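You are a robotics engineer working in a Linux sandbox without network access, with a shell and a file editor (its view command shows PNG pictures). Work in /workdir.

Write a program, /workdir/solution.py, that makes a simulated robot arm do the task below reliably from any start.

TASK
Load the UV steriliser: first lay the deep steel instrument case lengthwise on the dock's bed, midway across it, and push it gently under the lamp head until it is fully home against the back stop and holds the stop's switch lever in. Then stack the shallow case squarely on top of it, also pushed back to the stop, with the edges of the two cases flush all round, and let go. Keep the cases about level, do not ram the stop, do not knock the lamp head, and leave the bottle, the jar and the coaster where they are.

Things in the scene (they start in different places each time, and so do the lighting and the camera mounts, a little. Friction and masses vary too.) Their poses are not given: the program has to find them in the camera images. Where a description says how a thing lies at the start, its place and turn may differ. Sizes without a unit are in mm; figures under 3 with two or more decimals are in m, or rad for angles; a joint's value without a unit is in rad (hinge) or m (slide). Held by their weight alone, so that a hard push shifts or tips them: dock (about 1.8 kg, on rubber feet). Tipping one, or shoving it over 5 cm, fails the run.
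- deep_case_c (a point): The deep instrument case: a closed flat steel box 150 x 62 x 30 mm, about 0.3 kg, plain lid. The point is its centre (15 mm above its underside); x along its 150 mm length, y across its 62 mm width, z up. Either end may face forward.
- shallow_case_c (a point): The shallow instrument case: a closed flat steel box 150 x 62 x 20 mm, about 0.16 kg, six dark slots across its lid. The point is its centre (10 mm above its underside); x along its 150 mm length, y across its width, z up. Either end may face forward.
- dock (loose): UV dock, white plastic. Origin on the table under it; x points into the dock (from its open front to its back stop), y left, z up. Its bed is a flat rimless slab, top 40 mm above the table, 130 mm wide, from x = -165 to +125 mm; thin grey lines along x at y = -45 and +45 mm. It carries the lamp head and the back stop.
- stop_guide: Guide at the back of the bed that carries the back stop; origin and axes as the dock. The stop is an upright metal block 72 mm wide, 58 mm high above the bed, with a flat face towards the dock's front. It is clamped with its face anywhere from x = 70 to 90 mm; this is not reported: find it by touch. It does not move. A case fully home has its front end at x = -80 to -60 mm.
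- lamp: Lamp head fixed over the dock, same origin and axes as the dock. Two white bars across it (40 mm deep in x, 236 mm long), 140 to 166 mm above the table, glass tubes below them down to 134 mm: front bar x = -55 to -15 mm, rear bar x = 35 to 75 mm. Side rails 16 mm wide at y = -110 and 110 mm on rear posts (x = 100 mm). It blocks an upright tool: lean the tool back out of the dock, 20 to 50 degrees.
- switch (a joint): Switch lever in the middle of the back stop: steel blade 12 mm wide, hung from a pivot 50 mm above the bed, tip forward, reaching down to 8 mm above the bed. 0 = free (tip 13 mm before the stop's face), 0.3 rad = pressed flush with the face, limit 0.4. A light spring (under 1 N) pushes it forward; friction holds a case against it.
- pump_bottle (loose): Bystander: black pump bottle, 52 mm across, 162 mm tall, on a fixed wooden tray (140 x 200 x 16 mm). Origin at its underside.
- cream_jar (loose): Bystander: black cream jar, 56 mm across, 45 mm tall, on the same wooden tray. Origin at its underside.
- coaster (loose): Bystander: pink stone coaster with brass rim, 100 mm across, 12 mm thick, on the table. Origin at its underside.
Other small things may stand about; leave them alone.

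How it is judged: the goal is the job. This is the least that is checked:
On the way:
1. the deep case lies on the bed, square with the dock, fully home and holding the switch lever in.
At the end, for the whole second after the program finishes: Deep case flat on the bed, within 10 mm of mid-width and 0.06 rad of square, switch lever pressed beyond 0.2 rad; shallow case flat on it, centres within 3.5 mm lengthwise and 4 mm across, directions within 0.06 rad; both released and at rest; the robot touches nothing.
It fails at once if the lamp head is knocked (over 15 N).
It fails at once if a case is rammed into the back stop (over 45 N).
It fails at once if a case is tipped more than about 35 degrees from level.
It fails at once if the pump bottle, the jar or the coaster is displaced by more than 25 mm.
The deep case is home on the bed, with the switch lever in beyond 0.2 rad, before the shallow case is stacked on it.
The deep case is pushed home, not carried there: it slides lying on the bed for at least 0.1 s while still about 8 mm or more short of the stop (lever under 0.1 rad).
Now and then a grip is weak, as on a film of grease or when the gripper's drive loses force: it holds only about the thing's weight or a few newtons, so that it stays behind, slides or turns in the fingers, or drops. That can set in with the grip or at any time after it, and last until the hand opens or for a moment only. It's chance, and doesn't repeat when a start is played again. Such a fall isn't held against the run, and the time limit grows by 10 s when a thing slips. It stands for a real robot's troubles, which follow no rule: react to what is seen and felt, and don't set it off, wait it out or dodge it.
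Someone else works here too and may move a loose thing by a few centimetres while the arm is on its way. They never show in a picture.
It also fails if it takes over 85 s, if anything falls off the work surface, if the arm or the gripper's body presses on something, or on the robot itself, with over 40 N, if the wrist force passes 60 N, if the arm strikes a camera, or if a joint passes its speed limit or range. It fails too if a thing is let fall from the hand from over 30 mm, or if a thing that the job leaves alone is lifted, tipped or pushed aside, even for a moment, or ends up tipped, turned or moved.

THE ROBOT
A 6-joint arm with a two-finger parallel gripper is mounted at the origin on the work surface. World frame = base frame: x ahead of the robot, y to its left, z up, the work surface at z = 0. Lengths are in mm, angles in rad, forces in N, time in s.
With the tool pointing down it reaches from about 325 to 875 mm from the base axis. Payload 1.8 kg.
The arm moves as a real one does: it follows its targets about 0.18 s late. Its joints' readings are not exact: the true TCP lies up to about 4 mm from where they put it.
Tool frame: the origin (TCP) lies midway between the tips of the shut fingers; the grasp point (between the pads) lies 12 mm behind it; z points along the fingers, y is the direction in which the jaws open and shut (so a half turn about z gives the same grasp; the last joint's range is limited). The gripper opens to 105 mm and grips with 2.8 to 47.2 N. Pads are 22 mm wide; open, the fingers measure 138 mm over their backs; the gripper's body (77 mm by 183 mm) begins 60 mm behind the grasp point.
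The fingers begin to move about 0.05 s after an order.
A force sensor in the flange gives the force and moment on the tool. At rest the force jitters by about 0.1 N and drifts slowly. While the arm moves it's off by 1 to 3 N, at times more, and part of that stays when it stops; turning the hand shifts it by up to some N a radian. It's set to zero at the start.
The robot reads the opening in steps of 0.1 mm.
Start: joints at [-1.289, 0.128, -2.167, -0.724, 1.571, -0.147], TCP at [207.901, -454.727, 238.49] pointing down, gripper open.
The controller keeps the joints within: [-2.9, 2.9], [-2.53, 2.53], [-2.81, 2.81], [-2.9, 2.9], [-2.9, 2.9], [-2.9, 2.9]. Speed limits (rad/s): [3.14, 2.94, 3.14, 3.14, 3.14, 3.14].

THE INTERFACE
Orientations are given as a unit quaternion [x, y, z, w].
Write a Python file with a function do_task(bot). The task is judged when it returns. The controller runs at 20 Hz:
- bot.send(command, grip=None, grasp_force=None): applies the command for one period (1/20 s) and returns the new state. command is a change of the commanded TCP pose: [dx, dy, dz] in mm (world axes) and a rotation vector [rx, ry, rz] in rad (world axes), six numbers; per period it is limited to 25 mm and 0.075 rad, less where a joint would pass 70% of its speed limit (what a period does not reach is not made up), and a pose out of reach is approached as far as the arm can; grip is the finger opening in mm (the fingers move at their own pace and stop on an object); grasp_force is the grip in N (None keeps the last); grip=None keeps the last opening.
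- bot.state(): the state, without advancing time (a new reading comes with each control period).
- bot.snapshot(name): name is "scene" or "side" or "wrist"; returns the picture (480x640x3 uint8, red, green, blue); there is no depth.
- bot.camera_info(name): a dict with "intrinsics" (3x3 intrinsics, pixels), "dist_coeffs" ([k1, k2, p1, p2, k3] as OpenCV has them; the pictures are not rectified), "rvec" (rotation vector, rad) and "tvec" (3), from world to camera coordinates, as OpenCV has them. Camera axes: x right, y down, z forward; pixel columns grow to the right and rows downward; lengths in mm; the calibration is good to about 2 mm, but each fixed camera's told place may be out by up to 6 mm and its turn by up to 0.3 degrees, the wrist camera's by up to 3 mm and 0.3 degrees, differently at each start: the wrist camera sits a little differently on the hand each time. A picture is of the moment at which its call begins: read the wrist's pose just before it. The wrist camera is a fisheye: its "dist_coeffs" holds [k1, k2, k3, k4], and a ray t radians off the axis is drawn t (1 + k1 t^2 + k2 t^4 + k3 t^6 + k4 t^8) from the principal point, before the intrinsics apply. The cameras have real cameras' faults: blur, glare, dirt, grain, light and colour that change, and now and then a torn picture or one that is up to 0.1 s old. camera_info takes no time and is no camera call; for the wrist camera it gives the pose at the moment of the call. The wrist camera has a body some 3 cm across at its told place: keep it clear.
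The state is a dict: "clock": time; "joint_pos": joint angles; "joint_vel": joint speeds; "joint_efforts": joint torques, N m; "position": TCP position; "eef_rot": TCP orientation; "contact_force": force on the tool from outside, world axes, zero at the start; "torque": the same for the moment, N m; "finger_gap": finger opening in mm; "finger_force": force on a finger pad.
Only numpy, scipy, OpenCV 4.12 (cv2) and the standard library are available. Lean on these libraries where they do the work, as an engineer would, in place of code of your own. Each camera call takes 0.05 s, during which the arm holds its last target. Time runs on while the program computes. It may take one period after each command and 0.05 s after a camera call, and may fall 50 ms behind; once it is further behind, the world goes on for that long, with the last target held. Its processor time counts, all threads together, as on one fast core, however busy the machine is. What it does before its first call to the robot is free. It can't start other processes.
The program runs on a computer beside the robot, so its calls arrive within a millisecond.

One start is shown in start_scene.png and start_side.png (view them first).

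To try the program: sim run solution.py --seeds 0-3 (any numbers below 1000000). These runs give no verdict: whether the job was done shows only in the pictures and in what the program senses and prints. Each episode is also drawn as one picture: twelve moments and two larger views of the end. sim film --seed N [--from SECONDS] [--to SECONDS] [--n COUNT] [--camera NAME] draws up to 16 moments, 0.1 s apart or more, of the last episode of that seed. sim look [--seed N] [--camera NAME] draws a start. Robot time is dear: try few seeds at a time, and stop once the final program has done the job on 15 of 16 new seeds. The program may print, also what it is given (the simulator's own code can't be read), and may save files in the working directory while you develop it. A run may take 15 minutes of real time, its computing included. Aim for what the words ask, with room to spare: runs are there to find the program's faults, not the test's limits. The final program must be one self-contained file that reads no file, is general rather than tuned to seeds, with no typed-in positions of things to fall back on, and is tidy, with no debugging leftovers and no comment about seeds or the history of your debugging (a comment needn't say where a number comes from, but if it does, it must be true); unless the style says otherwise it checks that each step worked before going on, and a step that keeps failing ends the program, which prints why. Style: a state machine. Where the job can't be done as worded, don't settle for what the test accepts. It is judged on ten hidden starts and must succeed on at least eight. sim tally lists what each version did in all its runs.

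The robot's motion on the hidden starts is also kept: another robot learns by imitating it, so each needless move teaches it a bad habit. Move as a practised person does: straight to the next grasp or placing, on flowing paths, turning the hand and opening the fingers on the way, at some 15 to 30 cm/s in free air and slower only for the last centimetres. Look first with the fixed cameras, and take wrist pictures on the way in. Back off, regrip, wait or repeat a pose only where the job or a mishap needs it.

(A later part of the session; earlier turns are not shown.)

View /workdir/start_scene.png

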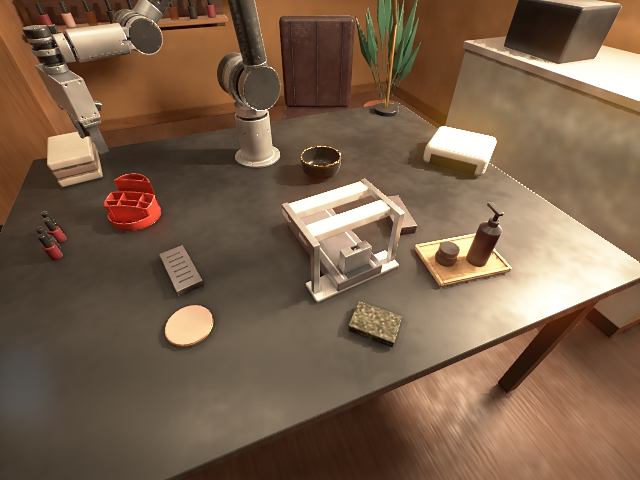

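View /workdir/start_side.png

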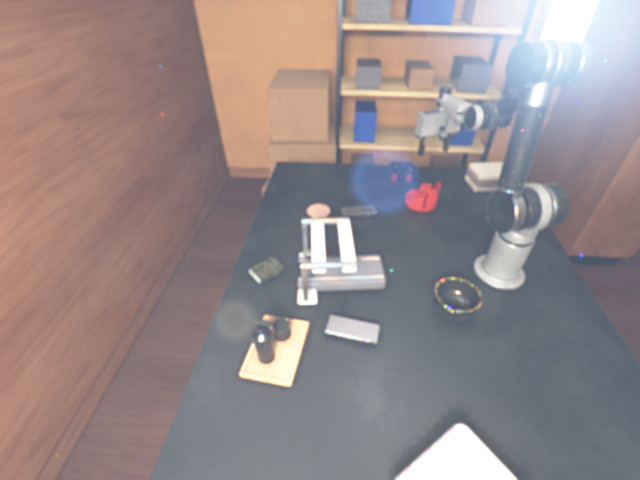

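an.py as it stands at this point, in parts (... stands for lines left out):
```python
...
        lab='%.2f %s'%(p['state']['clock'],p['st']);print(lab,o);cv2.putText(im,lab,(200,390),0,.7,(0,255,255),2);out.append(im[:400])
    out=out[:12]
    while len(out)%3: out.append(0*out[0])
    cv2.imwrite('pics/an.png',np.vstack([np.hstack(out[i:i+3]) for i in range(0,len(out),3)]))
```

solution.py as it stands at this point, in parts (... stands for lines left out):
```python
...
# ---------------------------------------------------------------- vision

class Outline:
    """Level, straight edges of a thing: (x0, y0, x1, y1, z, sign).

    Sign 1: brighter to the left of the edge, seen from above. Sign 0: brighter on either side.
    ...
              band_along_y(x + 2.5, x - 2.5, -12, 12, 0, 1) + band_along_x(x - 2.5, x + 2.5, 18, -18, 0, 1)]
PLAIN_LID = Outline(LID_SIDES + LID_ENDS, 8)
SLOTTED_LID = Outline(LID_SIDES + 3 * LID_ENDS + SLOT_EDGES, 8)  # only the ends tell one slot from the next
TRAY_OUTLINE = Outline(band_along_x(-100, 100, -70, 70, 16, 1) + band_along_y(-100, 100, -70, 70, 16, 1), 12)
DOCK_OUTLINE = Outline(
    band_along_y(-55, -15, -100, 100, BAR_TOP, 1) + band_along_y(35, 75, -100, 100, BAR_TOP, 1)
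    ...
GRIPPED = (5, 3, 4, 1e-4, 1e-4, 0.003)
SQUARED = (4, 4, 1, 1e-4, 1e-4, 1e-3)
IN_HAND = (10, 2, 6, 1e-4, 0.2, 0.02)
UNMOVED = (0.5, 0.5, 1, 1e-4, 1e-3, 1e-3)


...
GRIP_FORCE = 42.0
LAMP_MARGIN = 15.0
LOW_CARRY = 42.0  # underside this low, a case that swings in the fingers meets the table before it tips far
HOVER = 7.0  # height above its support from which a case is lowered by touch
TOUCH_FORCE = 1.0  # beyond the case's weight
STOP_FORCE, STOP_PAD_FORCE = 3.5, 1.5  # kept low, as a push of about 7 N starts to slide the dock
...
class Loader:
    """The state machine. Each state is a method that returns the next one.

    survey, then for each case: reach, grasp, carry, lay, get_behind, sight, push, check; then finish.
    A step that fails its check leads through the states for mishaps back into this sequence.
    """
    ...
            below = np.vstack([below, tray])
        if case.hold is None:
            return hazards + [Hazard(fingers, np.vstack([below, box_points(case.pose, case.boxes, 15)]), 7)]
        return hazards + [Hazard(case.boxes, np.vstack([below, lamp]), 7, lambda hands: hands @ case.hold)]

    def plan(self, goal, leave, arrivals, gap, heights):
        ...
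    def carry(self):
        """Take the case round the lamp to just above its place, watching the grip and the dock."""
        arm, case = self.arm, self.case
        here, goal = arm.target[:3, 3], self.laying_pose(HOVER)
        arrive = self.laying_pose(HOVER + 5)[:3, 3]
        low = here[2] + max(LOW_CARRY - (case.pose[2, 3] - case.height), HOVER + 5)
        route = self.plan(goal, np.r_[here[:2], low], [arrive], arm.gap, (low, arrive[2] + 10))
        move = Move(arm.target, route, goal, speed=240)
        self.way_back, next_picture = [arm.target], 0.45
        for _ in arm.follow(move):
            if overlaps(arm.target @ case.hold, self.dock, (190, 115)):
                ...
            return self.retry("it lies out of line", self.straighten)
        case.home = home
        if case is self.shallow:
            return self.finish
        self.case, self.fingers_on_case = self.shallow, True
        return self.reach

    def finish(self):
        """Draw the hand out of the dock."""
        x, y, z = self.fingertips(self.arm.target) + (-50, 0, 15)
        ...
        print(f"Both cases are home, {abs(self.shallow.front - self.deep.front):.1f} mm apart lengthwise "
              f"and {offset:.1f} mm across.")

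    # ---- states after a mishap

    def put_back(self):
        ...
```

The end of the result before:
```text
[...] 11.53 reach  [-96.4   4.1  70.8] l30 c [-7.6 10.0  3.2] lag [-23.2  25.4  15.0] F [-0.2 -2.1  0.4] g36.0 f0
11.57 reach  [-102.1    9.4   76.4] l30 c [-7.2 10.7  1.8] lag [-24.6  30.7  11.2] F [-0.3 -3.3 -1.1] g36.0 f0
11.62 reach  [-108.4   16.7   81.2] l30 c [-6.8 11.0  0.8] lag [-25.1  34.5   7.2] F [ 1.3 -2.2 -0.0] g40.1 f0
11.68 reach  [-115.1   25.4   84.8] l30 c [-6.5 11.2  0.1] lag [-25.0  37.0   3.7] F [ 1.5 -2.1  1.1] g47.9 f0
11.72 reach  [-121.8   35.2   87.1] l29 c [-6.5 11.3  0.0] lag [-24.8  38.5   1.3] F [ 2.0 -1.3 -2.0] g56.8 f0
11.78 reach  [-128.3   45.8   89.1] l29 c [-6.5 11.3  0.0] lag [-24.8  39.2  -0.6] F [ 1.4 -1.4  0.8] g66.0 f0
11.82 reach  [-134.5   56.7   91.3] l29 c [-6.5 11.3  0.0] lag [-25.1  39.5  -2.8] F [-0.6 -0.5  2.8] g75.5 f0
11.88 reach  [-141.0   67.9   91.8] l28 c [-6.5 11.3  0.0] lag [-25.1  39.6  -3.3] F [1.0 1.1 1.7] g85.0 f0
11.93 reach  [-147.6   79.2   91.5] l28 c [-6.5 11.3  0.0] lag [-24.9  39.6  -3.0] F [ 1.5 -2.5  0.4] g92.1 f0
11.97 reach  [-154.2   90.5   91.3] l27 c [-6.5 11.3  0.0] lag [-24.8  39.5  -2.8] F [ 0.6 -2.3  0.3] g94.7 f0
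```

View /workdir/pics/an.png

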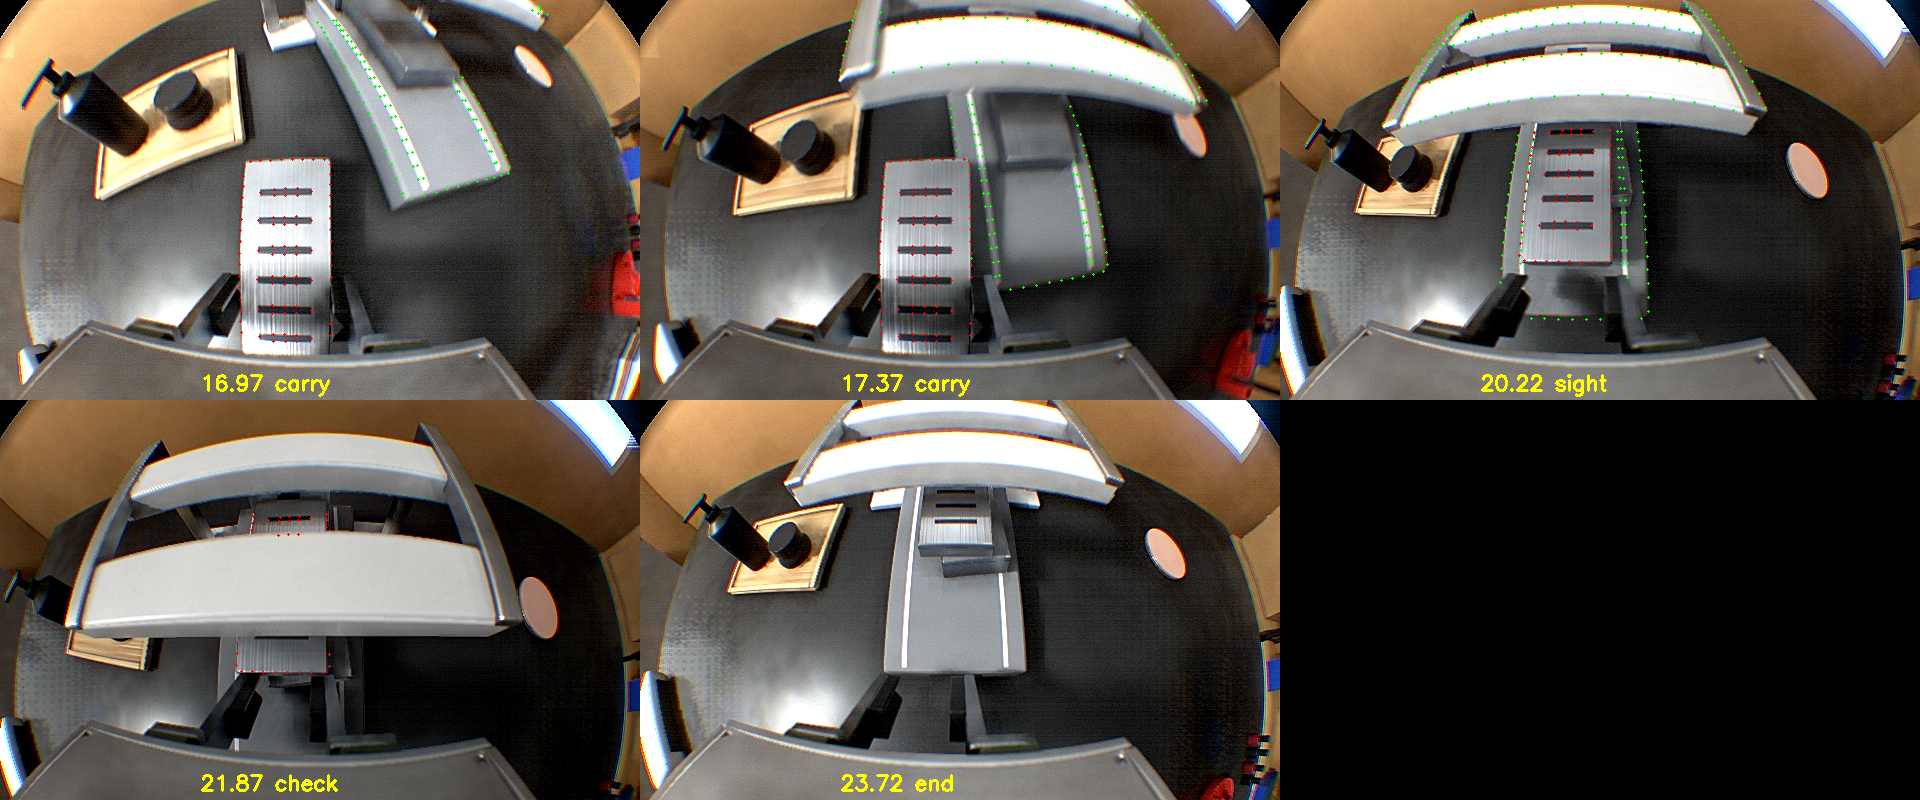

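```bash
cd /workdir && cat > dp.py <<'E'
from an import *
L=load(sys.argv[1]);t0,t1=float(sys.argv[2]),float(sys.argv[3])
ev=L['ev']
out=[]
for p in L['pics']:
    if p['st']=='check':
        T=[f for f in p['fits'] if f[0]=='PLAIN_LID'][0][2][0];break
for p in L['pics']:
    if p['cam']!='wrist' or not t0<=p['state']['clock']<=t1: continue
    v=View(p['im'],p['info'],hp(p['state']),p['state']['finger_gap']);im=cv2.resize(p['im'][:,:,::-1],None,fx=3,fy=3,interpolation=cv2.INTER_CUBIC)
    P=box_points(T,case_boxes(30),10)
    for u in v.project(P): cv2.circle(im,tuple(np.rint(u*3+1).astype(int).tolist()),1,(0,0,255),-1)
    c=v.project(transform(T,np.array([[-50.,0,0]])))[0]*3
    x=int(np.clip(c[0]-250,0,1920-500));y=int(np.clip(c[1]-200,0,1440-400))
    im=im[y:y+400,x:x+500].copy();cv2.putText(im,'%.2f %s'%(p['state']['clock'],p['st']),(10,390),0,.7,(0,255,255),2);out.append(im)
out=out[:12]
while len(out)%4: out.append(0*out[0])
cv2.imwrite('pics/an.png',np.vstack([np.hstack(out[i:i+4]) for i in range(0,len(out),4)]))
E
python3 dp.py 201 11 22; ls data | head -80
```

View /workdir/pics/an.png

```text
r0.pkl
r1.pkl
r10.pkl
r100.pkl
r101.pkl
r102.pkl
r103.pkl
r104.pkl
r105.pkl
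r106.pkl
r107.pkl
r11.pkl
r2.pkl
r20.pkl
r201.pkl
r204.pkl
r206.pkl
r25.pkl
r3.pkl
r32.pkl
r4.pkl
r5.pkl
r6.pkl
r7.pkl
r8.pkl
r9.pkl
s0.pkl
s1.pkl
s10.pkl
s11.pkl
s12.pkl
s13.pkl
s14.pkl
s15.pkl
s16.pkl
s17.pkl
s18.pkl
s19.pkl
s2.pkl
s20.pkl
s21.pkl
s22.pkl
s23.pkl
s24.pkl
s25.pkl
s26.pkl
s27.pkl
s28.pkl
s29.pkl
s3.pkl
s30.pkl
s31.pkl
s32.pkl
s33.pkl
s34.pkl
s35.pkl
s4.pkl
s5.pkl
s6.pkl
s7.pkl
s8.pkl
s9.pkl
sweep.pkl
```

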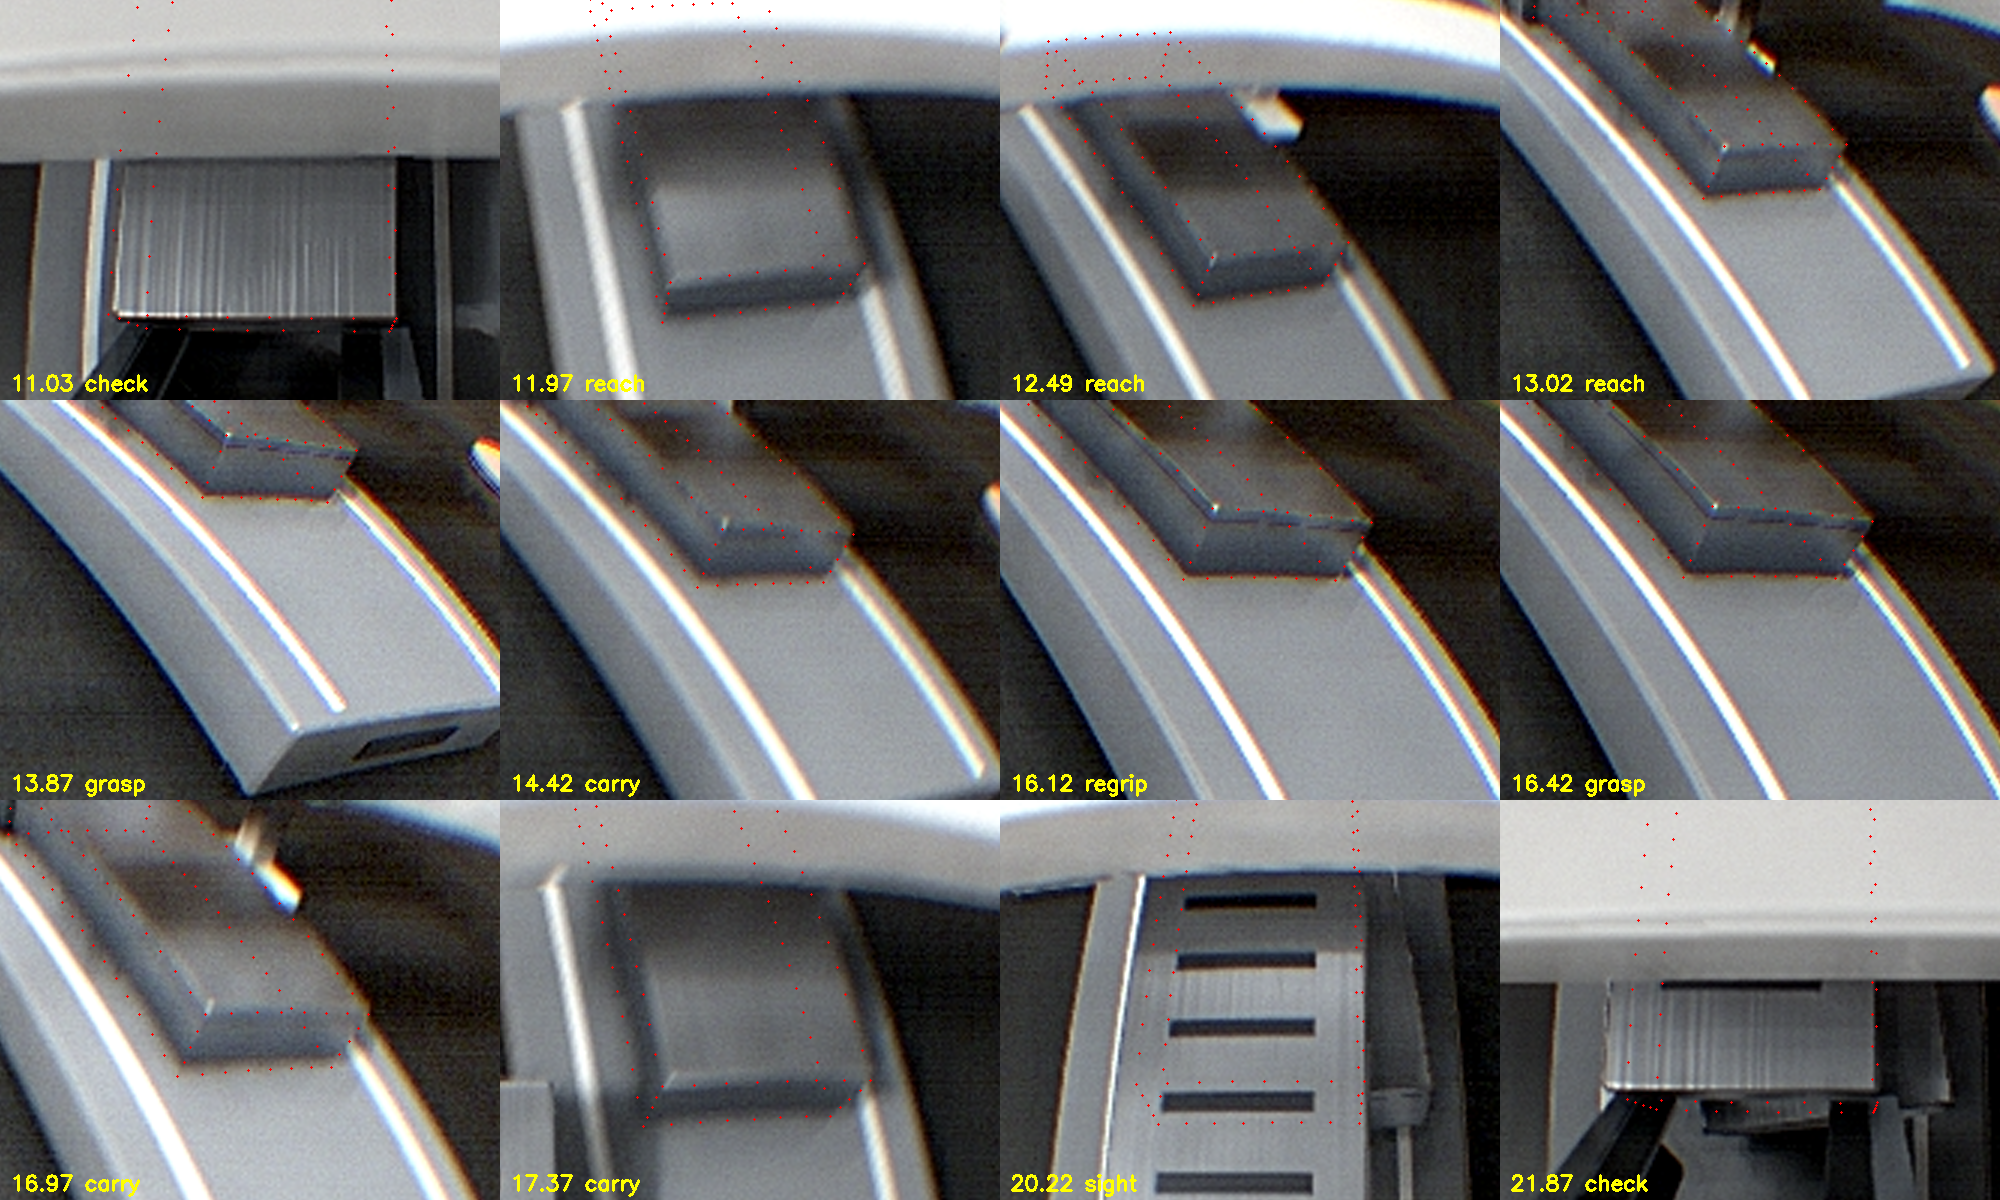

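```bash
cd /workdir && cat > cl.py <<'E'
from an import *
for s in sys.argv[1:]:
    L=load(s);D=L['ev'][-1][2];o=''
    ev=L['ev']
    for i,e in enumerate(ev):
        if e[0]=='grasp' and e[5] is not None and i+2<len(ev) and ev[i+2][0]=='lay':
            hold=e[5];deep=e[3].startswith('deep');h=30 if deep else 20
            H=np.array([hp(r) for st,c,g,r in L['steps'] if e[1]<r['clock']<=ev[i+1][1]])
            rest=[hp(r) for st,c,g,r in L['steps'] if r['clock']<=ev[i+2][1]][-1]
            dz=(rest@hold)[2,3]-(70 if deep else 90)
            if deep: P=box_points(D,BED_BOXES[:1],2)
            else: P=box_points([x for x in ev if x[0]=='push' and x[3].startswith('deep')][-1][4],case_boxes(30),2)
            P=P+(0,0,dz)
            Hs=np.array([displaced(a,t*difference(a,b)) for a,b in zip(H,H[1:]) for t in(0,.25,.5,.75)])
            c=clearances(Hs@hold,case_boxes(h),P);k=c.argmin()
            o+=' %s %.1f at y%.0f dz%.1f |'%(e[3][:4],c[k],relative(D,Hs[k])[1,3],dz)
    print(s,o)
E
python3 cl.py 100 101 102 103 104 105 106 107 201 204 206 11 20 25 32 3 4 5; python3 an.py s 204 17.6 19.8
```

```text
100  deep 9.3 at y-99 dz0.4 | shal 5.7 at y62 dz0.1 |
101  deep 8.5 at y-109 dz0.6 | shal 10.3 at y17 dz0.7 |
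102  deep 13.0 at y-96 dz0.3 | shal 9.6 at y55 dz0.6 |
103  deep 10.2 at y-98 dz-0.3 | shal 9.7 at y11 dz0.5 |
104  deep 10.7 at y33 dz0.3 | shal 11.5 at y-63 dz0.5 |
105  deep 14.0 at y101 dz-0.1 | shal 9.7 at y-61 dz0.3 |
106  deep 8.7 at y-98 dz0.5 | shal 11.2 at y54 dz0.4 |
107  deep 10.2 at y71 dz0.1 | shal 10.4 at y-60 dz0.4 |
201  deep 12.0 at y-94 dz0.4 | shal -0.7 at y61 dz1.2 |
204  deep 8.5 at y-97 dz-0.3 | shal 9.6 at y63 dz-0.0 |
206  deep 13.2 at y35 dz0.5 | shal 7.8 at y-63 dz0.8 |
11  deep 7.5 at y98 dz0.4 | shal 4.5 at y-64 dz0.5 |
20  deep 15.6 at y-42 dz0.2 | shal 9.2 at y65 dz0.8 |
25  deep 6.5 at y99 dz0.9 | shal 12.3 at y-11 dz-0.3 |
32  deep 11.2 at y98 dz-0.3 | shal 10.1 at y-5 dz0.2 |
3  deep 10.8 at y95 dz0.6 | shal 5.6 at y-63 dz0.3 |
4  deep 11.2 at y99 dz0.0 | shal 9.8 at y-63 dz0.7 |
5  deep 11.3 at y25 dz1.1 | shal 9.9 at y-62 dz0.5 |
17.61 get_be [-156.9   -0.3   76.7] l26 c [0.0 0.0 0.0] lag [-3.4  1.0 -1.5] F [ 1.3 -0.8  0.3] g73.9 f0
17.66 get_be [-157.4   -0.2   77.3] l26 c [0.0 0.0 0.0] lag [-2.9  0.9 -2.1] F [ 1.7 -0.6  0.4] g66.2 f0
17.71 get_be [-157.9   -0.1   77.7] l26 c [0.0 0.0 0.0] lag [-2.5  0.8 -2.4] F [ 1.4 -0.3  0.2] g57.3 f0
17.76 get_be [-158.2    0.0   77.8] l26 c [0.0 0.0 0.0] lag [-2.1  0.7 -2.5] F [ 1.6 -0.1 -0.2] g48.0 f0
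17.86 push   [-158.9    0.1   77.4] l26 c [0.8 0.7 0.0] lag [-0.7  1.3 -2.1] F [ 1.6 -0.4 -0.0] g37.5 f0
17.91 push   [-159.1    0.2   77.1] l26 c [ 1.5 -0.0  0.0] lag [ 1.0  1.1 -1.9] F [ 1.3 -0.6 -0.0] g36.5 f0
17.96 push   [-159.2    0.4   77.2] l26 c [ 2.3 -0.1 -0.1] lag [ 3.4  0.9 -1.9] F [ 1.3 -0.3 -0.2] g36.2 f0
18.01 push   [-159.2    0.5   77.2] l26 c [ 3.0 -0.2 -0.0] lag [ 6.4  0.6 -2.0] F [ 1.4 -0.7  0.3] g36.1 f0
18.06 push   [-159.6    0.3   76.0] l25 c [ 3.8 -0.1 -0.0] lag [10.6  0.7 -0.8] F [ 1.2 -0.5  0.4] g36.0 f0
18.11 push   [-158.9    0.5   74.2] l25 c [ 4.0  0.1 -0.0] lag [13.9  0.7  0.9] F [ 1.3 -0.7 -0.0] g36.0 f0
18.16 push   [-156.3    0.9   73.3] l25 c [ 4.0 -0.2 -0.0] lag [15.3  0.1  1.7] F [ 0.9 -0.9 -0.9] g36.0 f0
18.21 push   [-152.7    1.6   73.4] l26 c [ 4.0 -0.6 -0.0] lag [15.7 -1.2  1.6] F [ 0.7  0.2 -0.5] g36.0 f0
18.26 push   [-148.6    2.4   74.0] l26 c [ 4.0 -0.8 -0.0] lag [15.7 -2.7  1.0] F [ 0.2 -2.0  0.6] g36.0 f0
18.31 push   [-144.3    2.9   74.8] l27 c [ 4.0 -0.4 -0.0] lag [15.4 -3.7  0.1] F [ 1.0 -1.0  0.7] g36.0 f0
18.36 push   [-139.8    2.7   75.5] l27 c [ 4.0 -0.1 -0.0] lag [15.0 -3.6 -0.6] F [ 0.2 -0.5  0.8] g36.0 f0
18.41 push   [-135.4    2.0   75.9] l27 c [ 4.0  0.8 -0.0] lag [14.5 -2.1 -1.1] F [ 1.7 -1.2  0.0] g36.0 f0
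18.46 push   [-131.0    1.2   75.9] l28 c [ 4.0  1.4 -0.0] lag [14.2  0.1 -1.2] F [ 0.7 -0.4  0.9] g36.0 f0
18.51 push   [-126.7    0.9   75.8] l28 c [ 4.0  1.5 -0.0] lag [13.9  2.0 -1.1] F [ 1.8 -0.7  0.5] g36.0 f0
18.56 push   [-122.5    1.1   75.7] l28 c [ 4.0  1.0 -0.0] lag [13.8  2.7 -1.0] F [ 0.8 -0.3  0.2] g36.0 f0
18.61 push   [-118.3    1.8   75.6] l28 c [ 4.0 -0.1 -0.0] lag [13.6  1.9 -0.9] F [ 0.0 -0.1  0.4] g36.0 f0
18.66 push   [-114.1    2.3   75.6] l29 c [ 3.4 -0.8 -0.0] lag [12.8  0.6 -1.0] F [ 0.8 -0.6  0.6] g36.0 f0
18.71 push   [-110.1    2.9   75.7] l29 c [ 2.9 -0.6 -0.0] lag [11.6 -0.6 -1.1] F [ 0.9 -0.9  0.1] g36.0 f0
18.76 push   [-106.3    3.1   75.8] l29 c [ 2.3 -0.6 -0.0] lag [10.2 -1.4 -1.3] F [ 2.2 -1.1 -0.4] g36.0 f0
18.81 push   [-102.9    2.8   75.8] l30 c [ 1.8 -0.3 -0.0] lag [ 8.6 -1.4 -1.3] F [ 1.4 -0.7  0.2] g36.0 f0
18.86 push   [-99.9   2.2  75.8] l30 c [ 1.2  0.4 -0.0] lag [ 6.8 -0.4 -1.3] F [ 0.7 -1.3 -0.3] g36.0 f0
18.91 push   [-97.5   1.6  75.6] l30 c [0.8 0.7 0.0] lag [ 5.1  0.9 -1.1] F [ 0.8 -1.6  0.4] g36.0 f0
18.96 push   [-95.6   1.4  75.4] l30 c [0.8 0.7 0.0] lag [ 4.0  1.8 -0.9] F [ 0.6 -0.5  1.4] g36.0 f0
19.01 push   [-94.2   1.5  75.2] l30 c [0.8 0.3 0.0] lag [ 3.4  2.0 -0.7] F [ 0.7 -0.2  0.4] g36.0 f0
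19.06 push   [-93.0   1.7  75.1] l30 c [ 0.8 -0.2  0.0] lag [ 3.0  1.6 -0.6] F [ 0.5 -0.4  0.9] g36.0 f0
19.11 push   [-91.9   1.9  75.1] l30 c [ 0.8 -0.2  0.0] lag [ 2.7  1.2 -0.6] F [ 0.8 -0.6  0.3] g36.0 f0
19.16 push   [-90.9   2.0  75.2] l30 c [ 0.8 -0.2  0.0] lag [ 2.5  0.8 -0.7] F [ 1.1 -0.8 -0.2] g36.0 f0
19.21 push   [-90.1   2.2  75.3] l30 c [ 0.8 -0.2  0.0] lag [ 2.5  0.5 -0.8] F [ 1.2 -1.2 -0.1] g36.0 f0
19.26 push   [-89.3   2.3  75.3] l30 c [ 0.8 -0.2  0.0] lag [ 2.5  0.2 -0.8] F [ 1.0 -0.5 -0.1] g36.0 f0
19.31 push   [-88.5   2.4  75.3] l30 c [ 0.8 -0.2  0.0] lag [ 2.5 -0.1 -0.8] F [ 0.6 -0.7  0.0] g36.0 f0
19.36 push   [-88.0   2.5  75.3] l30 c [ 0.8 -0.1  0.0] lag [ 2.8 -0.3 -0.8] F [-6.4 -2.2  2.5] g36.0 f4
19.41 push   [-87.7   2.4  75.2] l30 c [-7.8  0.3 -0.0] lag [-5.3  0.1 -0.7] F [-12.5  -1.0   3.8] g36.0 f6
19.51 finish [-87.6   2.3  75.3] l30 c [-0.8  0.0  0.2] lag [-6.2  0.2 -0.6] F [-9.4 -0.5  1.4] g36.0 f5
19.56 finish [-87.6   2.3  76.0] l30 c [-2.4 -0.0  0.7] lag [-8.5  0.2 -0.5] F [-8.3  0.8 -1.8] g36.0 f5
19.61 finish [-88.0   2.2  77.5] l30 c [-4.1  0.0  1.2] lag [-12.2   0.3  -0.7] F [-0.4 -0.3 -0.6] g36.0 f1
19.66 finish [-89.0   2.0  79.1] l31 c [-5.7 -0.0  1.8] lag [-16.9   0.5  -0.7] F [2.5 0.0 0.5] g36.0 f0
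19.71 finish [-91.9   1.4  80.3] l31 c [-7.1 -0.0  2.2] lag [-21.1   1.1   0.4] F [ 2.4 -0.3  0.1] g36.0 f0
19.76 finish [-96.6   0.6  80.7] l30 c [-7.2 -0.0  2.2] lag [-23.5   1.9   2.2] F [ 1.6 -1.4  1.1] g36.0 f0
```

```bash
cd /workdir && cat > ef.py <<'E'
from an import *
END_FACE = Outline([(0,-31,0,31,0,0)]+2*band_along_x(0,30,-31,31,0,0),8)
for s in sys.argv[1:]:
    L=load(s)
    if 'stack' not in L: continue
    p=L['pics'][-1];v=View(p['im'],p['info'],hp(p['state']),p['state']['finger_gap']);D=L['ev'][-1][2]
    lid=refine([v],SLOTTED_LID,L['stack'],LEVEL,(6,3,2),[(D,DOCK_BOXES)])
    o=''
    for dy in (0,-6,6,-12,12,-20,20):
        g=levelled(lid.pose,lid.pose[2,3])@pose((-75,dy,-50),(0,-np.pi/2,0))
        f=refine([v],END_FACE,g,(1,2,3,1e-4,1e-4,1e-4),(3,2))
        o+=' %.2f(%.1f)'%(f.support,relative(lid.pose,f.pose)[1,3])
    print(s,'lid %.2f'%lid.support,'n',f.count,'eye %.0f'%transform(np.linalg.inv(g),v.eye[None])[0,2],o)
E
python3 ef.py 100 101 102 103 104 105 106 107 201 204 206 11 20 25 32 0 1 2 3 4 5 6 7 8 9 10
```

```text
100 lid 0.98 n 24 eye 117  0.67(-0.7) 0.42(-4.8) 0.50(6.5) 0.58(-12.0) 0.46(11.8) 0.38(-19.0) 0.33(20.0)
101 lid 0.86 n 24 eye 113  0.75(-0.3) 0.75(-5.8) 0.46(6.4) 0.50(-12.6) 0.46(11.6) 0.46(-20.1) 0.42(20.6)
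102 lid 0.88 n 24 eye 45  0.71(-1.1) 0.75(-6.2) 0.58(6.0) 0.58(-11.5) 0.58(11.0) 0.54(-20.5) 0.33(19.3)
103 lid 0.95 n 24 eye 65  0.92(-0.1) 0.42(-6.0) 0.54(6.0) 0.29(-12.6) 0.42(11.7) 0.38(-19.5) 0.29(20.3)
104 lid 0.98 n 24 eye 118  0.92(1.5) 0.58(-6.0) 0.67(6.2) 0.46(-12.2) 0.62(12.4) 0.25(-19.6) 0.50(19.4)
105 lid 0.98 n 24 eye 57  0.92(1.3) 0.75(-5.1) 0.58(6.1) 0.67(-12.3) 0.46(11.3) 0.42(-20.9) 0.42(19.1)
106 lid 0.94 n 24 eye 120  0.92(-0.1) 0.38(-6.1) 0.62(5.1) 0.38(-11.1) 0.46(12.3) 0.29(-20.0) 0.54(17.5)
107 lid 0.87 n 24 eye 79  1.00(1.1) 0.75(-6.2) 0.62(7.0) 0.54(-13.0) 0.54(12.8) 0.62(-17.8) 0.54(18.3)
201 lid 0.89 n 24 eye 120  0.38(-0.1) 0.50(-6.1) 0.29(7.1) 0.67(-12.6) 0.33(12.0) 0.67(-18.4) 0.29(20.4)
204 lid 0.95 n 24 eye 71  1.00(-1.5) 0.58(-4.7) 0.54(6.4) 0.46(-11.9) 0.62(10.9) 0.54(-19.7) 0.42(20.0)
206 lid 0.98 n 24 eye 108  1.00(-1.8) 0.67(-6.1) 0.46(7.0) 0.46(-12.5) 0.54(12.4) 0.42(-19.3) 0.33(20.5)
11 lid 0.94 n 24 eye 1  1.00(0.4) 0.92(-6.0) 1.00(5.4) 0.92(-11.8) 0.75(12.4) 0.96(-19.3) 0.71(19.6)
20 lid 0.83 n 24 eye 47  0.67(0.7) 0.67(-4.9) 0.46(5.7) 0.54(-10.8) 0.54(11.1) 0.62(-21.6) 0.33(19.9)
25 lid 0.93 n 24 eye -7  0.46(1.0) 0.42(-6.1) 0.46(6.8) 0.50(-10.9) 0.38(12.0) 0.29(-19.7) 0.54(21.4)
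32 lid 0.93 n 24 eye 65  1.00(-1.5) 0.58(-6.6) 0.46(5.9) 0.58(-12.5) 0.54(11.6) 0.58(-19.0) 0.50(20.5)
0 lid 1.00 n 24 eye 116  1.00(1.4) 0.58(-6.4) 0.67(6.2) 0.54(-12.2) 0.46(11.0) 0.50(-20.0) 0.54(19.8)
1 lid 0.98 n 24 eye 107  0.83(-2.3) 0.29(-6.6) 0.33(6.3) 0.38(-11.7) 0.29(12.2) 0.17(-20.0) 0.17(20.0)
2 lid 0.93 n 24 eye 119  0.58(-0.6) 1.00(-5.8) 0.54(6.5) 0.58(-11.2) 0.50(11.6) 0.50(-19.4) 0.33(20.8)
3 lid 0.86 n 24 eye 97  0.88(-1.6) 0.62(-6.1) 0.29(5.7) 0.46(-12.1) 0.42(10.8) 0.50(-18.9) 0.25(21.3)
4 lid 0.85 n 24 eye 119  0.58(0.1) 0.58(-5.6) 0.54(7.0) 0.58(-11.8) 0.75(12.1) 0.42(-20.3) 0.38(20.9)
5 lid 0.85 n 24 eye 126  0.96(0.9) 0.46(-5.8) 0.50(5.8) 0.46(-10.9) 0.54(12.1) 0.50(-18.2) 0.42(18.9)
6 lid 0.96 n 24 eye 102  1.00(-1.8) 0.58(-6.2) 0.50(6.8) 0.50(-13.0) 0.46(10.9) 0.62(-20.3) 0.29(20.3)
7 lid 0.93 n 24 eye 69  0.83(-1.4) 0.75(-7.1) 0.58(4.9) 0.58(-12.0) 0.54(11.4) 0.54(-19.7) 0.46(21.4)
8 lid 0.97 n 24 eye 42  0.75(0.0) 0.54(-5.7) 0.62(5.8) 0.58(-12.4) 0.67(12.7) 0.67(-21.3) 0.33(21.1)
9 lid 0.96 n 24 eye 111  0.88(-0.7) 0.54(-4.9) 0.42(6.7) 0.50(-12.1) 0.50(12.9) 0.38(-21.5) 0.33(21.9)
10 lid 0.96 n 24 eye 93  0.92(-0.7) 0.58(-6.0) 0.67(5.5) 0.67(-11.6) 0.50(12.3) 0.46(-18.9) 0.33(19.1)
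```

```bash
cd /workdir && cat > e1.py <<'E'
from ed import *
sub(A,('''TRAY_OUTLINE =''','''END_FACE = Outline([(0, -HALF_WIDTH, 0, HALF_WIDTH, 0, 0)]  # the deep case's, with x running up from its foot
                   + 2 * band_along_x(0, DEEP_HEIGHT, -HALF_WIDTH, HALF_WIDTH, 0, 0), 8)
TRAY_OUTLINE ='''),
('''UNMOVED = (''','''END_ON = (1, 2, 3, 1e-4, 1e-4, 1e-4)
UNMOVED = ('''),
('"""Level, straight edges of a thing: (x0, y0, x1, y1, z, sign).','"""Straight edges of a thing, level in its own frame: (x0, y0, x1, y1, z, sign).'))
sub(C,('''HOVER = 7.0 ''','''CROSSING = 18.0  # height above its support at which a case is brought in; the rising arm sags below its path
HOVER = 7.0 '''),
('''        return hazards + [Hazard(case.boxes, np.vstack([below, lamp]), 7, lambda hands: hands @ case.hold)]''',
'''        return hazards + [Hazard(case.boxes, np.vstack([below, lamp]), CROSSING - 3, lambda hands: hands @ case.hold)]'''),
('''        here, goal = arm.target[:3, 3], self.laying_pose(HOVER)
        arrive = self.laying_pose(HOVER + 5)[:3, 3]
        low = here[2] + max(LOW_CARRY - (case.pose[2, 3] - case.height), HOVER + 5)
        route = self.plan(goal, np.r_[here[:2], low], [arrive], arm.gap, (low, arrive[2] + 10))
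        move = Move(arm.target, route, goal, speed=240)
''','''        here, over = arm.target[:3, 3], self.laying_pose(CROSSING)
        low = here[2] + max(LOW_CARRY - (case.pose[2, 3] - case.height), CROSSING)
        route = self.plan(over, np.r_[here[:2], low], [over[:3, 3]], arm.gap, (low, over[2, 3] + 6))
        move = Move(arm.target, route, self.laying_pose(HOVER), speed=240)
'''),
("push, check; then finish.","push, check; then leave, verify."),
("return self.finish","return self.leave"))
between(C,'    def finish(self):','    # ---- states after a mishap','''    def leave(self):
        """Draw the hand out of the dock."""
        x, y, z = self.fingertips(self.arm.target) + (-85, 0, 5)
        self.go([], pushing_pose(self.dock, x, y, z, self.pushing_lean(x - 5, y)), speed=200)
        return self.verify

    def verify(self):
        """From in front, see that the deep case's end has stayed in line under the shallow case's."""
        deep, shallow, view = self.deep, self.shallow, self.arm.look()
        lid = refine([view], shallow.outline, shallow.pose, LEVEL, (6, 3, 2), self.blockers()).pose
        face = lid @ pose((-HALF_LENGTH, 0, -SHALLOW_HEIGHT - DEEP_HEIGHT), (0, -np.pi / 2, 0))
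        flush, *shifted = [refine([view], END_FACE, face @ level_pose(0, aside), END_ON, (3, 2))
                           for aside in (0, -6, 6, -12, 12, -18, 18)]
        rival = max(shifted, key=evidence)
        in_sight = face[:3, 2] @ (view.eye - face[:3, 3]) > 35
        if in_sight and rival.support > flush.support + 0.2:
            deep.home[1, 3] = shallow.home[1, 3] + relative(lid, rival.pose)[1, 3]
            if rival.support < 0.85 or abs(deep.home[1, 3]) > deep.tolerance + 2:
                raise Failure("the deep case seems to have shifted under the shallow case")
            return self.retry("it is not flush with the deep case", self.straighten)
        print(f"Both cases are home, {abs(shallow.front - deep.front):.1f} mm apart lengthwise "
              f"and {abs(shallow.home[1, 3] - deep.home[1, 3]):.1f} mm across.")
        return None

''')
E
cat ed.py; python3 e1.py; cat src/a_vision.py src/b_motion.py src/c_task.py > solution.py; grep -n -B2 -A3 "states after a mishap" solution.py; cat dry.py; OMP_NUM_THREADS=1 python3 dry.py
```

View /workdir/pics/film_81_201.png

```text
def sub(f,*pairs):
    s=open(f).read()
    for a,b in pairs:
        assert a in s,a
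        s=s.replace(a,b)
    open(f,'w').write(s)
def between(f,a,b,new):
    s=open(f).read();i=s.index(a);j=s.index(b,i)
    open(f,'w').write(s[:i]+new+s[j:])
A,B,C='src/a_vision.py','src/b_motion.py','src/c_task.py'
1172-        return None
1173-
1174:    # ---- states after a mishap
1175-
1176-    def put_back(self):
1177-        """Return along the way it came to where the case last had firm ground under it, and set it down."""
# offline: survey + planning on saved starts, no robot time
import pickle,time,sys
from solution import *
import solution as S
np.set_printoptions(precision=0,suppress=True,linewidth=170)
class B:
    def __init__(s,d): s.d=d
    def state(s): return s.d['state']
    def camera_info(s,n): return s.d[n+'_info']
    def snapshot(s,n): return s.d[n][0]
class Done(Exception): pass
sc=S.shortest_clear;info=[]
def sc2(*a):
    r=sc(*a);info.append(r[0]);return r
S.shortest_clear=sc2
paths=[]
def run(L,st):
    def follow(m,g=None,**k): L.m=m;raise Done
    L.arm.follow=follow;t=time.process_time()
    try: st()
    except Done: pass
    L.arm.target=L.arm.hand=L.m.goal;paths[-1].append(L.m.hands[:,:3,3])
    return '[sp%4.0f L%4.0f T%.1f cpu%.2f]'%(info[-1],L.m.length,L.m.times[-1],time.process_time()-t)
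tiles=[]
for s in range(36):
    L=Loader(B(pickle.load(open(f'data/s{s}.pkl','rb'))));t=time.process_time();L.survey();o=['%2d %.2f'%(s,time.process_time()-t)];paths.append([])
    im=np.zeros((200,330,3),np.uint8);px=lambda P:np.int32(np.c_[P[:,1]/3+165,(P[:,0]-180)/3])
    for P in(box_points(L.dock,DOCK_BOXES,5),box_points(L.deep.pose,L.deep.boxes,3),box_points(L.shallow.pose,L.deep.boxes,12)):
        for u in px(P): cv2.circle(im,tuple(u.tolist()),0,(255,255,255))
    try:
      for c in(L.deep,L.shallow):
        L.case=c;L.fingers_on_case=c is L.shallow;g=L.choose_grasp();o.append('y%5.0f l%2.0f b%3.0f g%d'%(c.pose[1,3],np.degrees(g[0]),g[1],g[2]));o.append(run(L,L.reach));c.hold=relative(L.arm.hand,c.pose);L.arm.gap=62
        o.append(run(L,L.carry));c.hold=None;c.front=(-60,-70,-80)[s%3];c.home=level_pose(c.front+75,0,70)
        L.arm.target=L.arm.hand=pushing_pose(L.dock,c.front,0,55,L.pushing_lean(-85,0))
    except Failure as e: o.append(str(e))
    for p,col in zip(paths[-1],[(0,255,0),(0,0,255),(255,200,0),(0,200,255)]): cv2.polylines(im,[px(p)],False,col)
    cv2.putText(im,str(s),(290,20),0,.6,(255,255,255));tiles.append(im);print(*o)
cv2.imwrite('pics/z.png',np.vstack([np.hstack(tiles[i:i+6]) for i in range(0,36,6)]))
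 0 0.44 y  262 l22 b -3 g96 [sp  10 L 879 T4.2 cpu0.02] [sp   1 L 332 T1.8 cpu0.01] y -235 l22 b 21 g96 [sp   1 L 309 T2.0 cpu0.01] [sp   1 L 260 T1.5 cpu0.01]
 1 0.43 y -171 l22 b -3 g96 [sp  10 L 511 T2.8 cpu0.02] [sp   1 L 333 T1.9 cpu0.01] y  310 l22 b 13 g96 [sp   1 L 283 T1.9 cpu0.01] [sp   1 L 232 T1.4 cpu0.01]
 2 0.44 y -304 l22 b -3 g96 [sp  10 L 480 T2.6 cpu0.02] [sp   2 L 367 T2.0 cpu0.02] y  352 l22 b  1 g96 [sp   1 L 404 T2.4 cpu0.01] [sp   1 L 359 T2.0 cpu0.01]
 3 0.44 y  321 l22 b -3 g96 [sp  10 L 923 T4.3 cpu0.04] [sp   1 L 404 T2.1 cpu0.01] y -244 l22 b 21 g96 [sp   1 L 295 T2.0 cpu0.01] [sp   1 L 245 T1.5 cpu0.01]
 4 0.43 y  318 l22 b -3 g96 [sp  10 L 955 T4.5 cpu0.02] [sp   2 L 405 T2.1 cpu0.01] y -324 l22 b 13 g96 [sp   1 L 364 T2.2 cpu0.01] [sp   1 L 315 T1.8 cpu0.01]
 5 0.43 y  242 l22 b -3 g96 [sp   8 L 849 T4.0 cpu0.04] [sp   3 L 341 T1.9 cpu0.01] y -359 l22 b  1 g96 [sp   1 L 437 T2.5 cpu0.01] [sp   1 L 383 T2.1 cpu0.01]
 6 0.43 y -212 l22 b -3 g96 [sp  10 L 476 T2.8 cpu0.02] [sp   1 L 293 T1.7 cpu0.01] y  349 l22 b 21 g96 [sp   1 L 415 T2.4 cpu0.01] [sp   1 L 369 T2.0 cpu0.01]
 7 0.43 y -375 l22 b -3 g96 [sp  10 L 452 T2.7 cpu0.02] [sp   2 L 567 T2.8 cpu0.04] y  348 l22 b 13 g96 [sp   1 L 296 T2.0 cpu0.01] [sp   1 L 247 T1.5 cpu0.01]
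 8 0.43 y  249 l22 b -3 g96 [sp   8 L 849 T4.1 cpu0.04] [sp   2 L 268 T1.6 cpu0.01] y -356 l22 b  1 g96 [sp   1 L 489 T2.8 cpu0.01] [sp   1 L 428 T2.2 cpu0.02]
 9 0.44 y -388 l22 b -3 g96 [sp  10 L 349 T2.1 cpu0.02] [sp   1 L 440 T2.3 cpu0.01] y  241 l22 b 21 g96 [sp   1 L 362 T2.3 cpu0.02] [sp   1 L 312 T1.8 cpu0.03]
10 0.44 y  229 l22 b -3 g96 [sp   1 L 825 T4.0 cpu0.03] [sp   3 L 314 T1.8 cpu0.01] y -286 l22 b 13 g96 [sp   1 L 350 T2.2 cpu0.01] [sp   0 L 293 T1.7 cpu0.01]
11 0.44 y  169 l22 b  9 g96 [sp   2 L 867 T4.1 cpu0.10] [sp  -1 L 316 T1.8 cpu0.05] y -206 l22 b  5 g96 [sp   1 L 258 T1.9 cpu0.16] [sp  -1 L 202 T1.3 cpu0.02]
12 0.44 y -307 l22 b -3 g96 [sp  10 L 395 T2.6 cpu0.02] [sp   1 L 341 T1.9 cpu0.01] y  356 l22 b 21 g96 [sp   1 L 455 T2.6 cpu0.01] [sp   1 L 403 T2.1 cpu0.01]
13 0.43 y  358 l22 b -3 g96 [sp  10 L 957 T4.5 cpu0.04] [sp   3 L 326 T1.8 cpu0.01] y -191 l22 b 13 g96 [sp   1 L 432 T2.5 cpu0.01] [sp   1 L 387 T2.1 cpu0.01]
14 0.43 y -305 l22 b 45 g96 [sp  -1 L 486 T2.8 cpu0.03] [sp   0 L 245 T1.5 cpu0.01] y  390 l22 b  1 g96 [sp   1 L 585 T3.1 cpu0.01] [sp   1 L 527 T2.7 cpu0.01]
15 0.44 y  253 l22 b -3 g96 [sp   4 L 854 T4.1 cpu0.04] [sp  -1 L 349 T1.9 cpu0.01] y -301 l22 b 21 g96 [sp   1 L 421 T2.4 cpu0.01] [sp   1 L 366 T2.0 cpu0.01]
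16 0.43 y -204 l22 b -3 g96 [sp  10 L 455 T2.6 cpu0.02] [sp  -1 L 230 T1.4 cpu0.01] y  246 l22 b 13 g96 [sp   1 L 428 T2.5 cpu0.01] [sp   1 L 383 T2.1 cpu0.01]
17 0.43 y -272 l22 b -3 g96 [sp  10 L 461 T2.8 cpu0.02] [sp   3 L 294 T1.7 cpu0.01] y  292 l22 b  1 g96 [sp   1 L 394 T2.3 cpu0.01] [sp   1 L 344 T1.9 cpu0.01]
18 0.44 y -268 l22 b -3 g96 [sp  10 L 412 T2.7 cpu0.02] [sp   2 L 270 T1.6 cpu0.01] y  185 l22 b 21 g96 [sp   1 L 325 T2.1 cpu0.01] [sp   1 L 280 T1.6 cpu0.01]
19 0.44 y -265 l22 b 13 g96 [sp  -1 L 513 T2.7 cpu0.04] [sp   2 L 365 T2.1 cpu0.09] y  296 l22 b 13 g96 [sp  -0 L 442 T2.5 cpu0.01] [sp   1 L 388 T2.1 cpu0.02]
20 0.43 y -233 l22 b -3 g96 [sp  10 L 509 T3.0 cpu0.02] [sp   1 L 320 T1.8 cpu0.02] y  186 l22 b 29 g82 [sp   1 L 235 T1.8 cpu0.02] [sp   1 L 196 T1.3 cpu0.01]
21 0.44 y  262 l22 b 17 g96 [sp   1 L 876 T4.2 cpu0.03] [sp  -0 L 229 T1.4 cpu0.01] y -378 l22 b 21 g96 [sp   1 L 554 T3.0 cpu0.01] [sp   1 L 496 T2.5 cpu0.01]
22 0.44 y -192 l22 b 29 g96 [sp  -1 L 561 T2.8 cpu0.14] [sp   1 L 232 T1.4 cpu0.02] y  338 l22 b 13 g96 [sp   1 L 437 T2.5 cpu0.02] [sp   1 L 382 T2.1 cpu0.03]
23 0.43 y -358 l22 b -3 g96 [sp  10 L 417 T2.4 cpu0.02] [sp   2 L 500 T2.5 cpu0.01] y  327 l22 b  1 g96 [sp   1 L 307 T2.0 cpu0.01] [sp   1 L 267 T1.6 cpu0.01]
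24 0.44 y  374 l22 b -3 g96 [sp   8 L 972 T4.5 cpu0.03] [sp   2 L 466 T2.4 cpu0.01] y -353 l22 b 21 g96 [sp   1 L 386 T2.3 cpu0.01] [sp   1 L 332 T1.8 cpu0.01]
25 0.44 y  232 l22 b 29 g96 [sp   1 L 860 T4.0 cpu0.22] [sp   1 L 336 T1.9 cpu0.01] y -364 l22 b 13 g96 [sp   1 L 429 T2.5 cpu0.01] [sp   1 L 369 T2.0 cpu0.02]
26 0.43 y -195 l22 b -3 g96 [sp  10 L 515 T3.0 cpu0.02] [sp   0 L 218 T1.4 cpu0.01] y  206 l22 b  1 g96 [sp   1 L 314 T2.0 cpu0.01] [sp   1 L 264 T1.6 cpu0.01]
27 0.43 y -361 l22 b -3 g96 [sp   2 L 526 T2.8 cpu0.02] [sp   2 L 395 T2.1 cpu0.09] y  199 l22 b 21 g96 [sp   1 L 388 T2.3 cpu0.01] [sp   1 L 331 T1.8 cpu0.01]
28 0.43 y  435 l22 b -3 g96 [sp  10 L1034 T4.8 cpu0.03] [sp  -1 L 307 T1.8 cpu0.01] y -398 l22 b 13 g96 [sp   1 L 656 T3.4 cpu0.01] [sp   1 L 607 T3.0 cpu0.04]
29 0.43 y  215 l22 b  9 g96 [sp  10 L 938 T4.4 cpu0.10] [sp   2 L 332 T1.9 cpu0.07] y -330 l22 b  1 g96 [sp   1 L 455 T2.6 cpu0.02] [sp   1 L 395 T2.1 cpu0.03]
30 0.43 y  222 l22 b -3 g96 [sp  -1 L 828 T4.0 cpu0.02] [sp  -1 L 282 T1.7 cpu0.01] y -396 l22 b 21 g96 [sp   1 L 469 T2.6 cpu0.01] [sp   1 L 412 T2.2 cpu0.01]
31 0.44 y -259 l22 b -3 g96 [sp  10 L 438 T3.0 cpu0.02] [sp   1 L 220 T1.4 cpu0.01] y  359 l16 b 21 g96 [sp   1 L 560 T3.0 cpu0.03] [sp   1 L 505 T2.6 cpu0.01]
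32 0.45 y  341 l 4 b -3 g96 [sp   1 L1048 T4.8 cpu0.16] [sp  -1 L 370 T2.1 cpu0.08] y -337 l22 b  1 g96 [sp   1 L 551 T3.0 cpu0.02] [sp   1 L 484 T2.5 cpu0.01]
33 0.43 y  366 l22 b -3 g96 [sp   7 L 968 T4.5 cpu0.02] [sp   2 L 416 T2.2 cpu0.01] y -315 l22 b 21 g96 [sp   1 L 459 T2.5 cpu0.07] [sp  -1 L 384 T2.1 cpu0.07]
34 0.44 y -287 l22 b -3 g96 [sp  10 L 432 T2.5 cpu0.02] [sp   2 L 358 T1.9 cpu0.01] y  346 l22 b 13 g96 [sp   1 L 390 T2.3 cpu0.01] [sp   1 L 335 T1.9 cpu0.01]
35 0.44 y -225 l22 b -3 g96 [sp  10 L 436 T2.9 cpu0.02] [sp  -0 L 217 T1.4 cpu0.01] y  185 l22 b  1 g96 [sp   1 L 341 T2.2 cpu0.01] [sp  -0 L 286 T1.6 cpu0.01]
```

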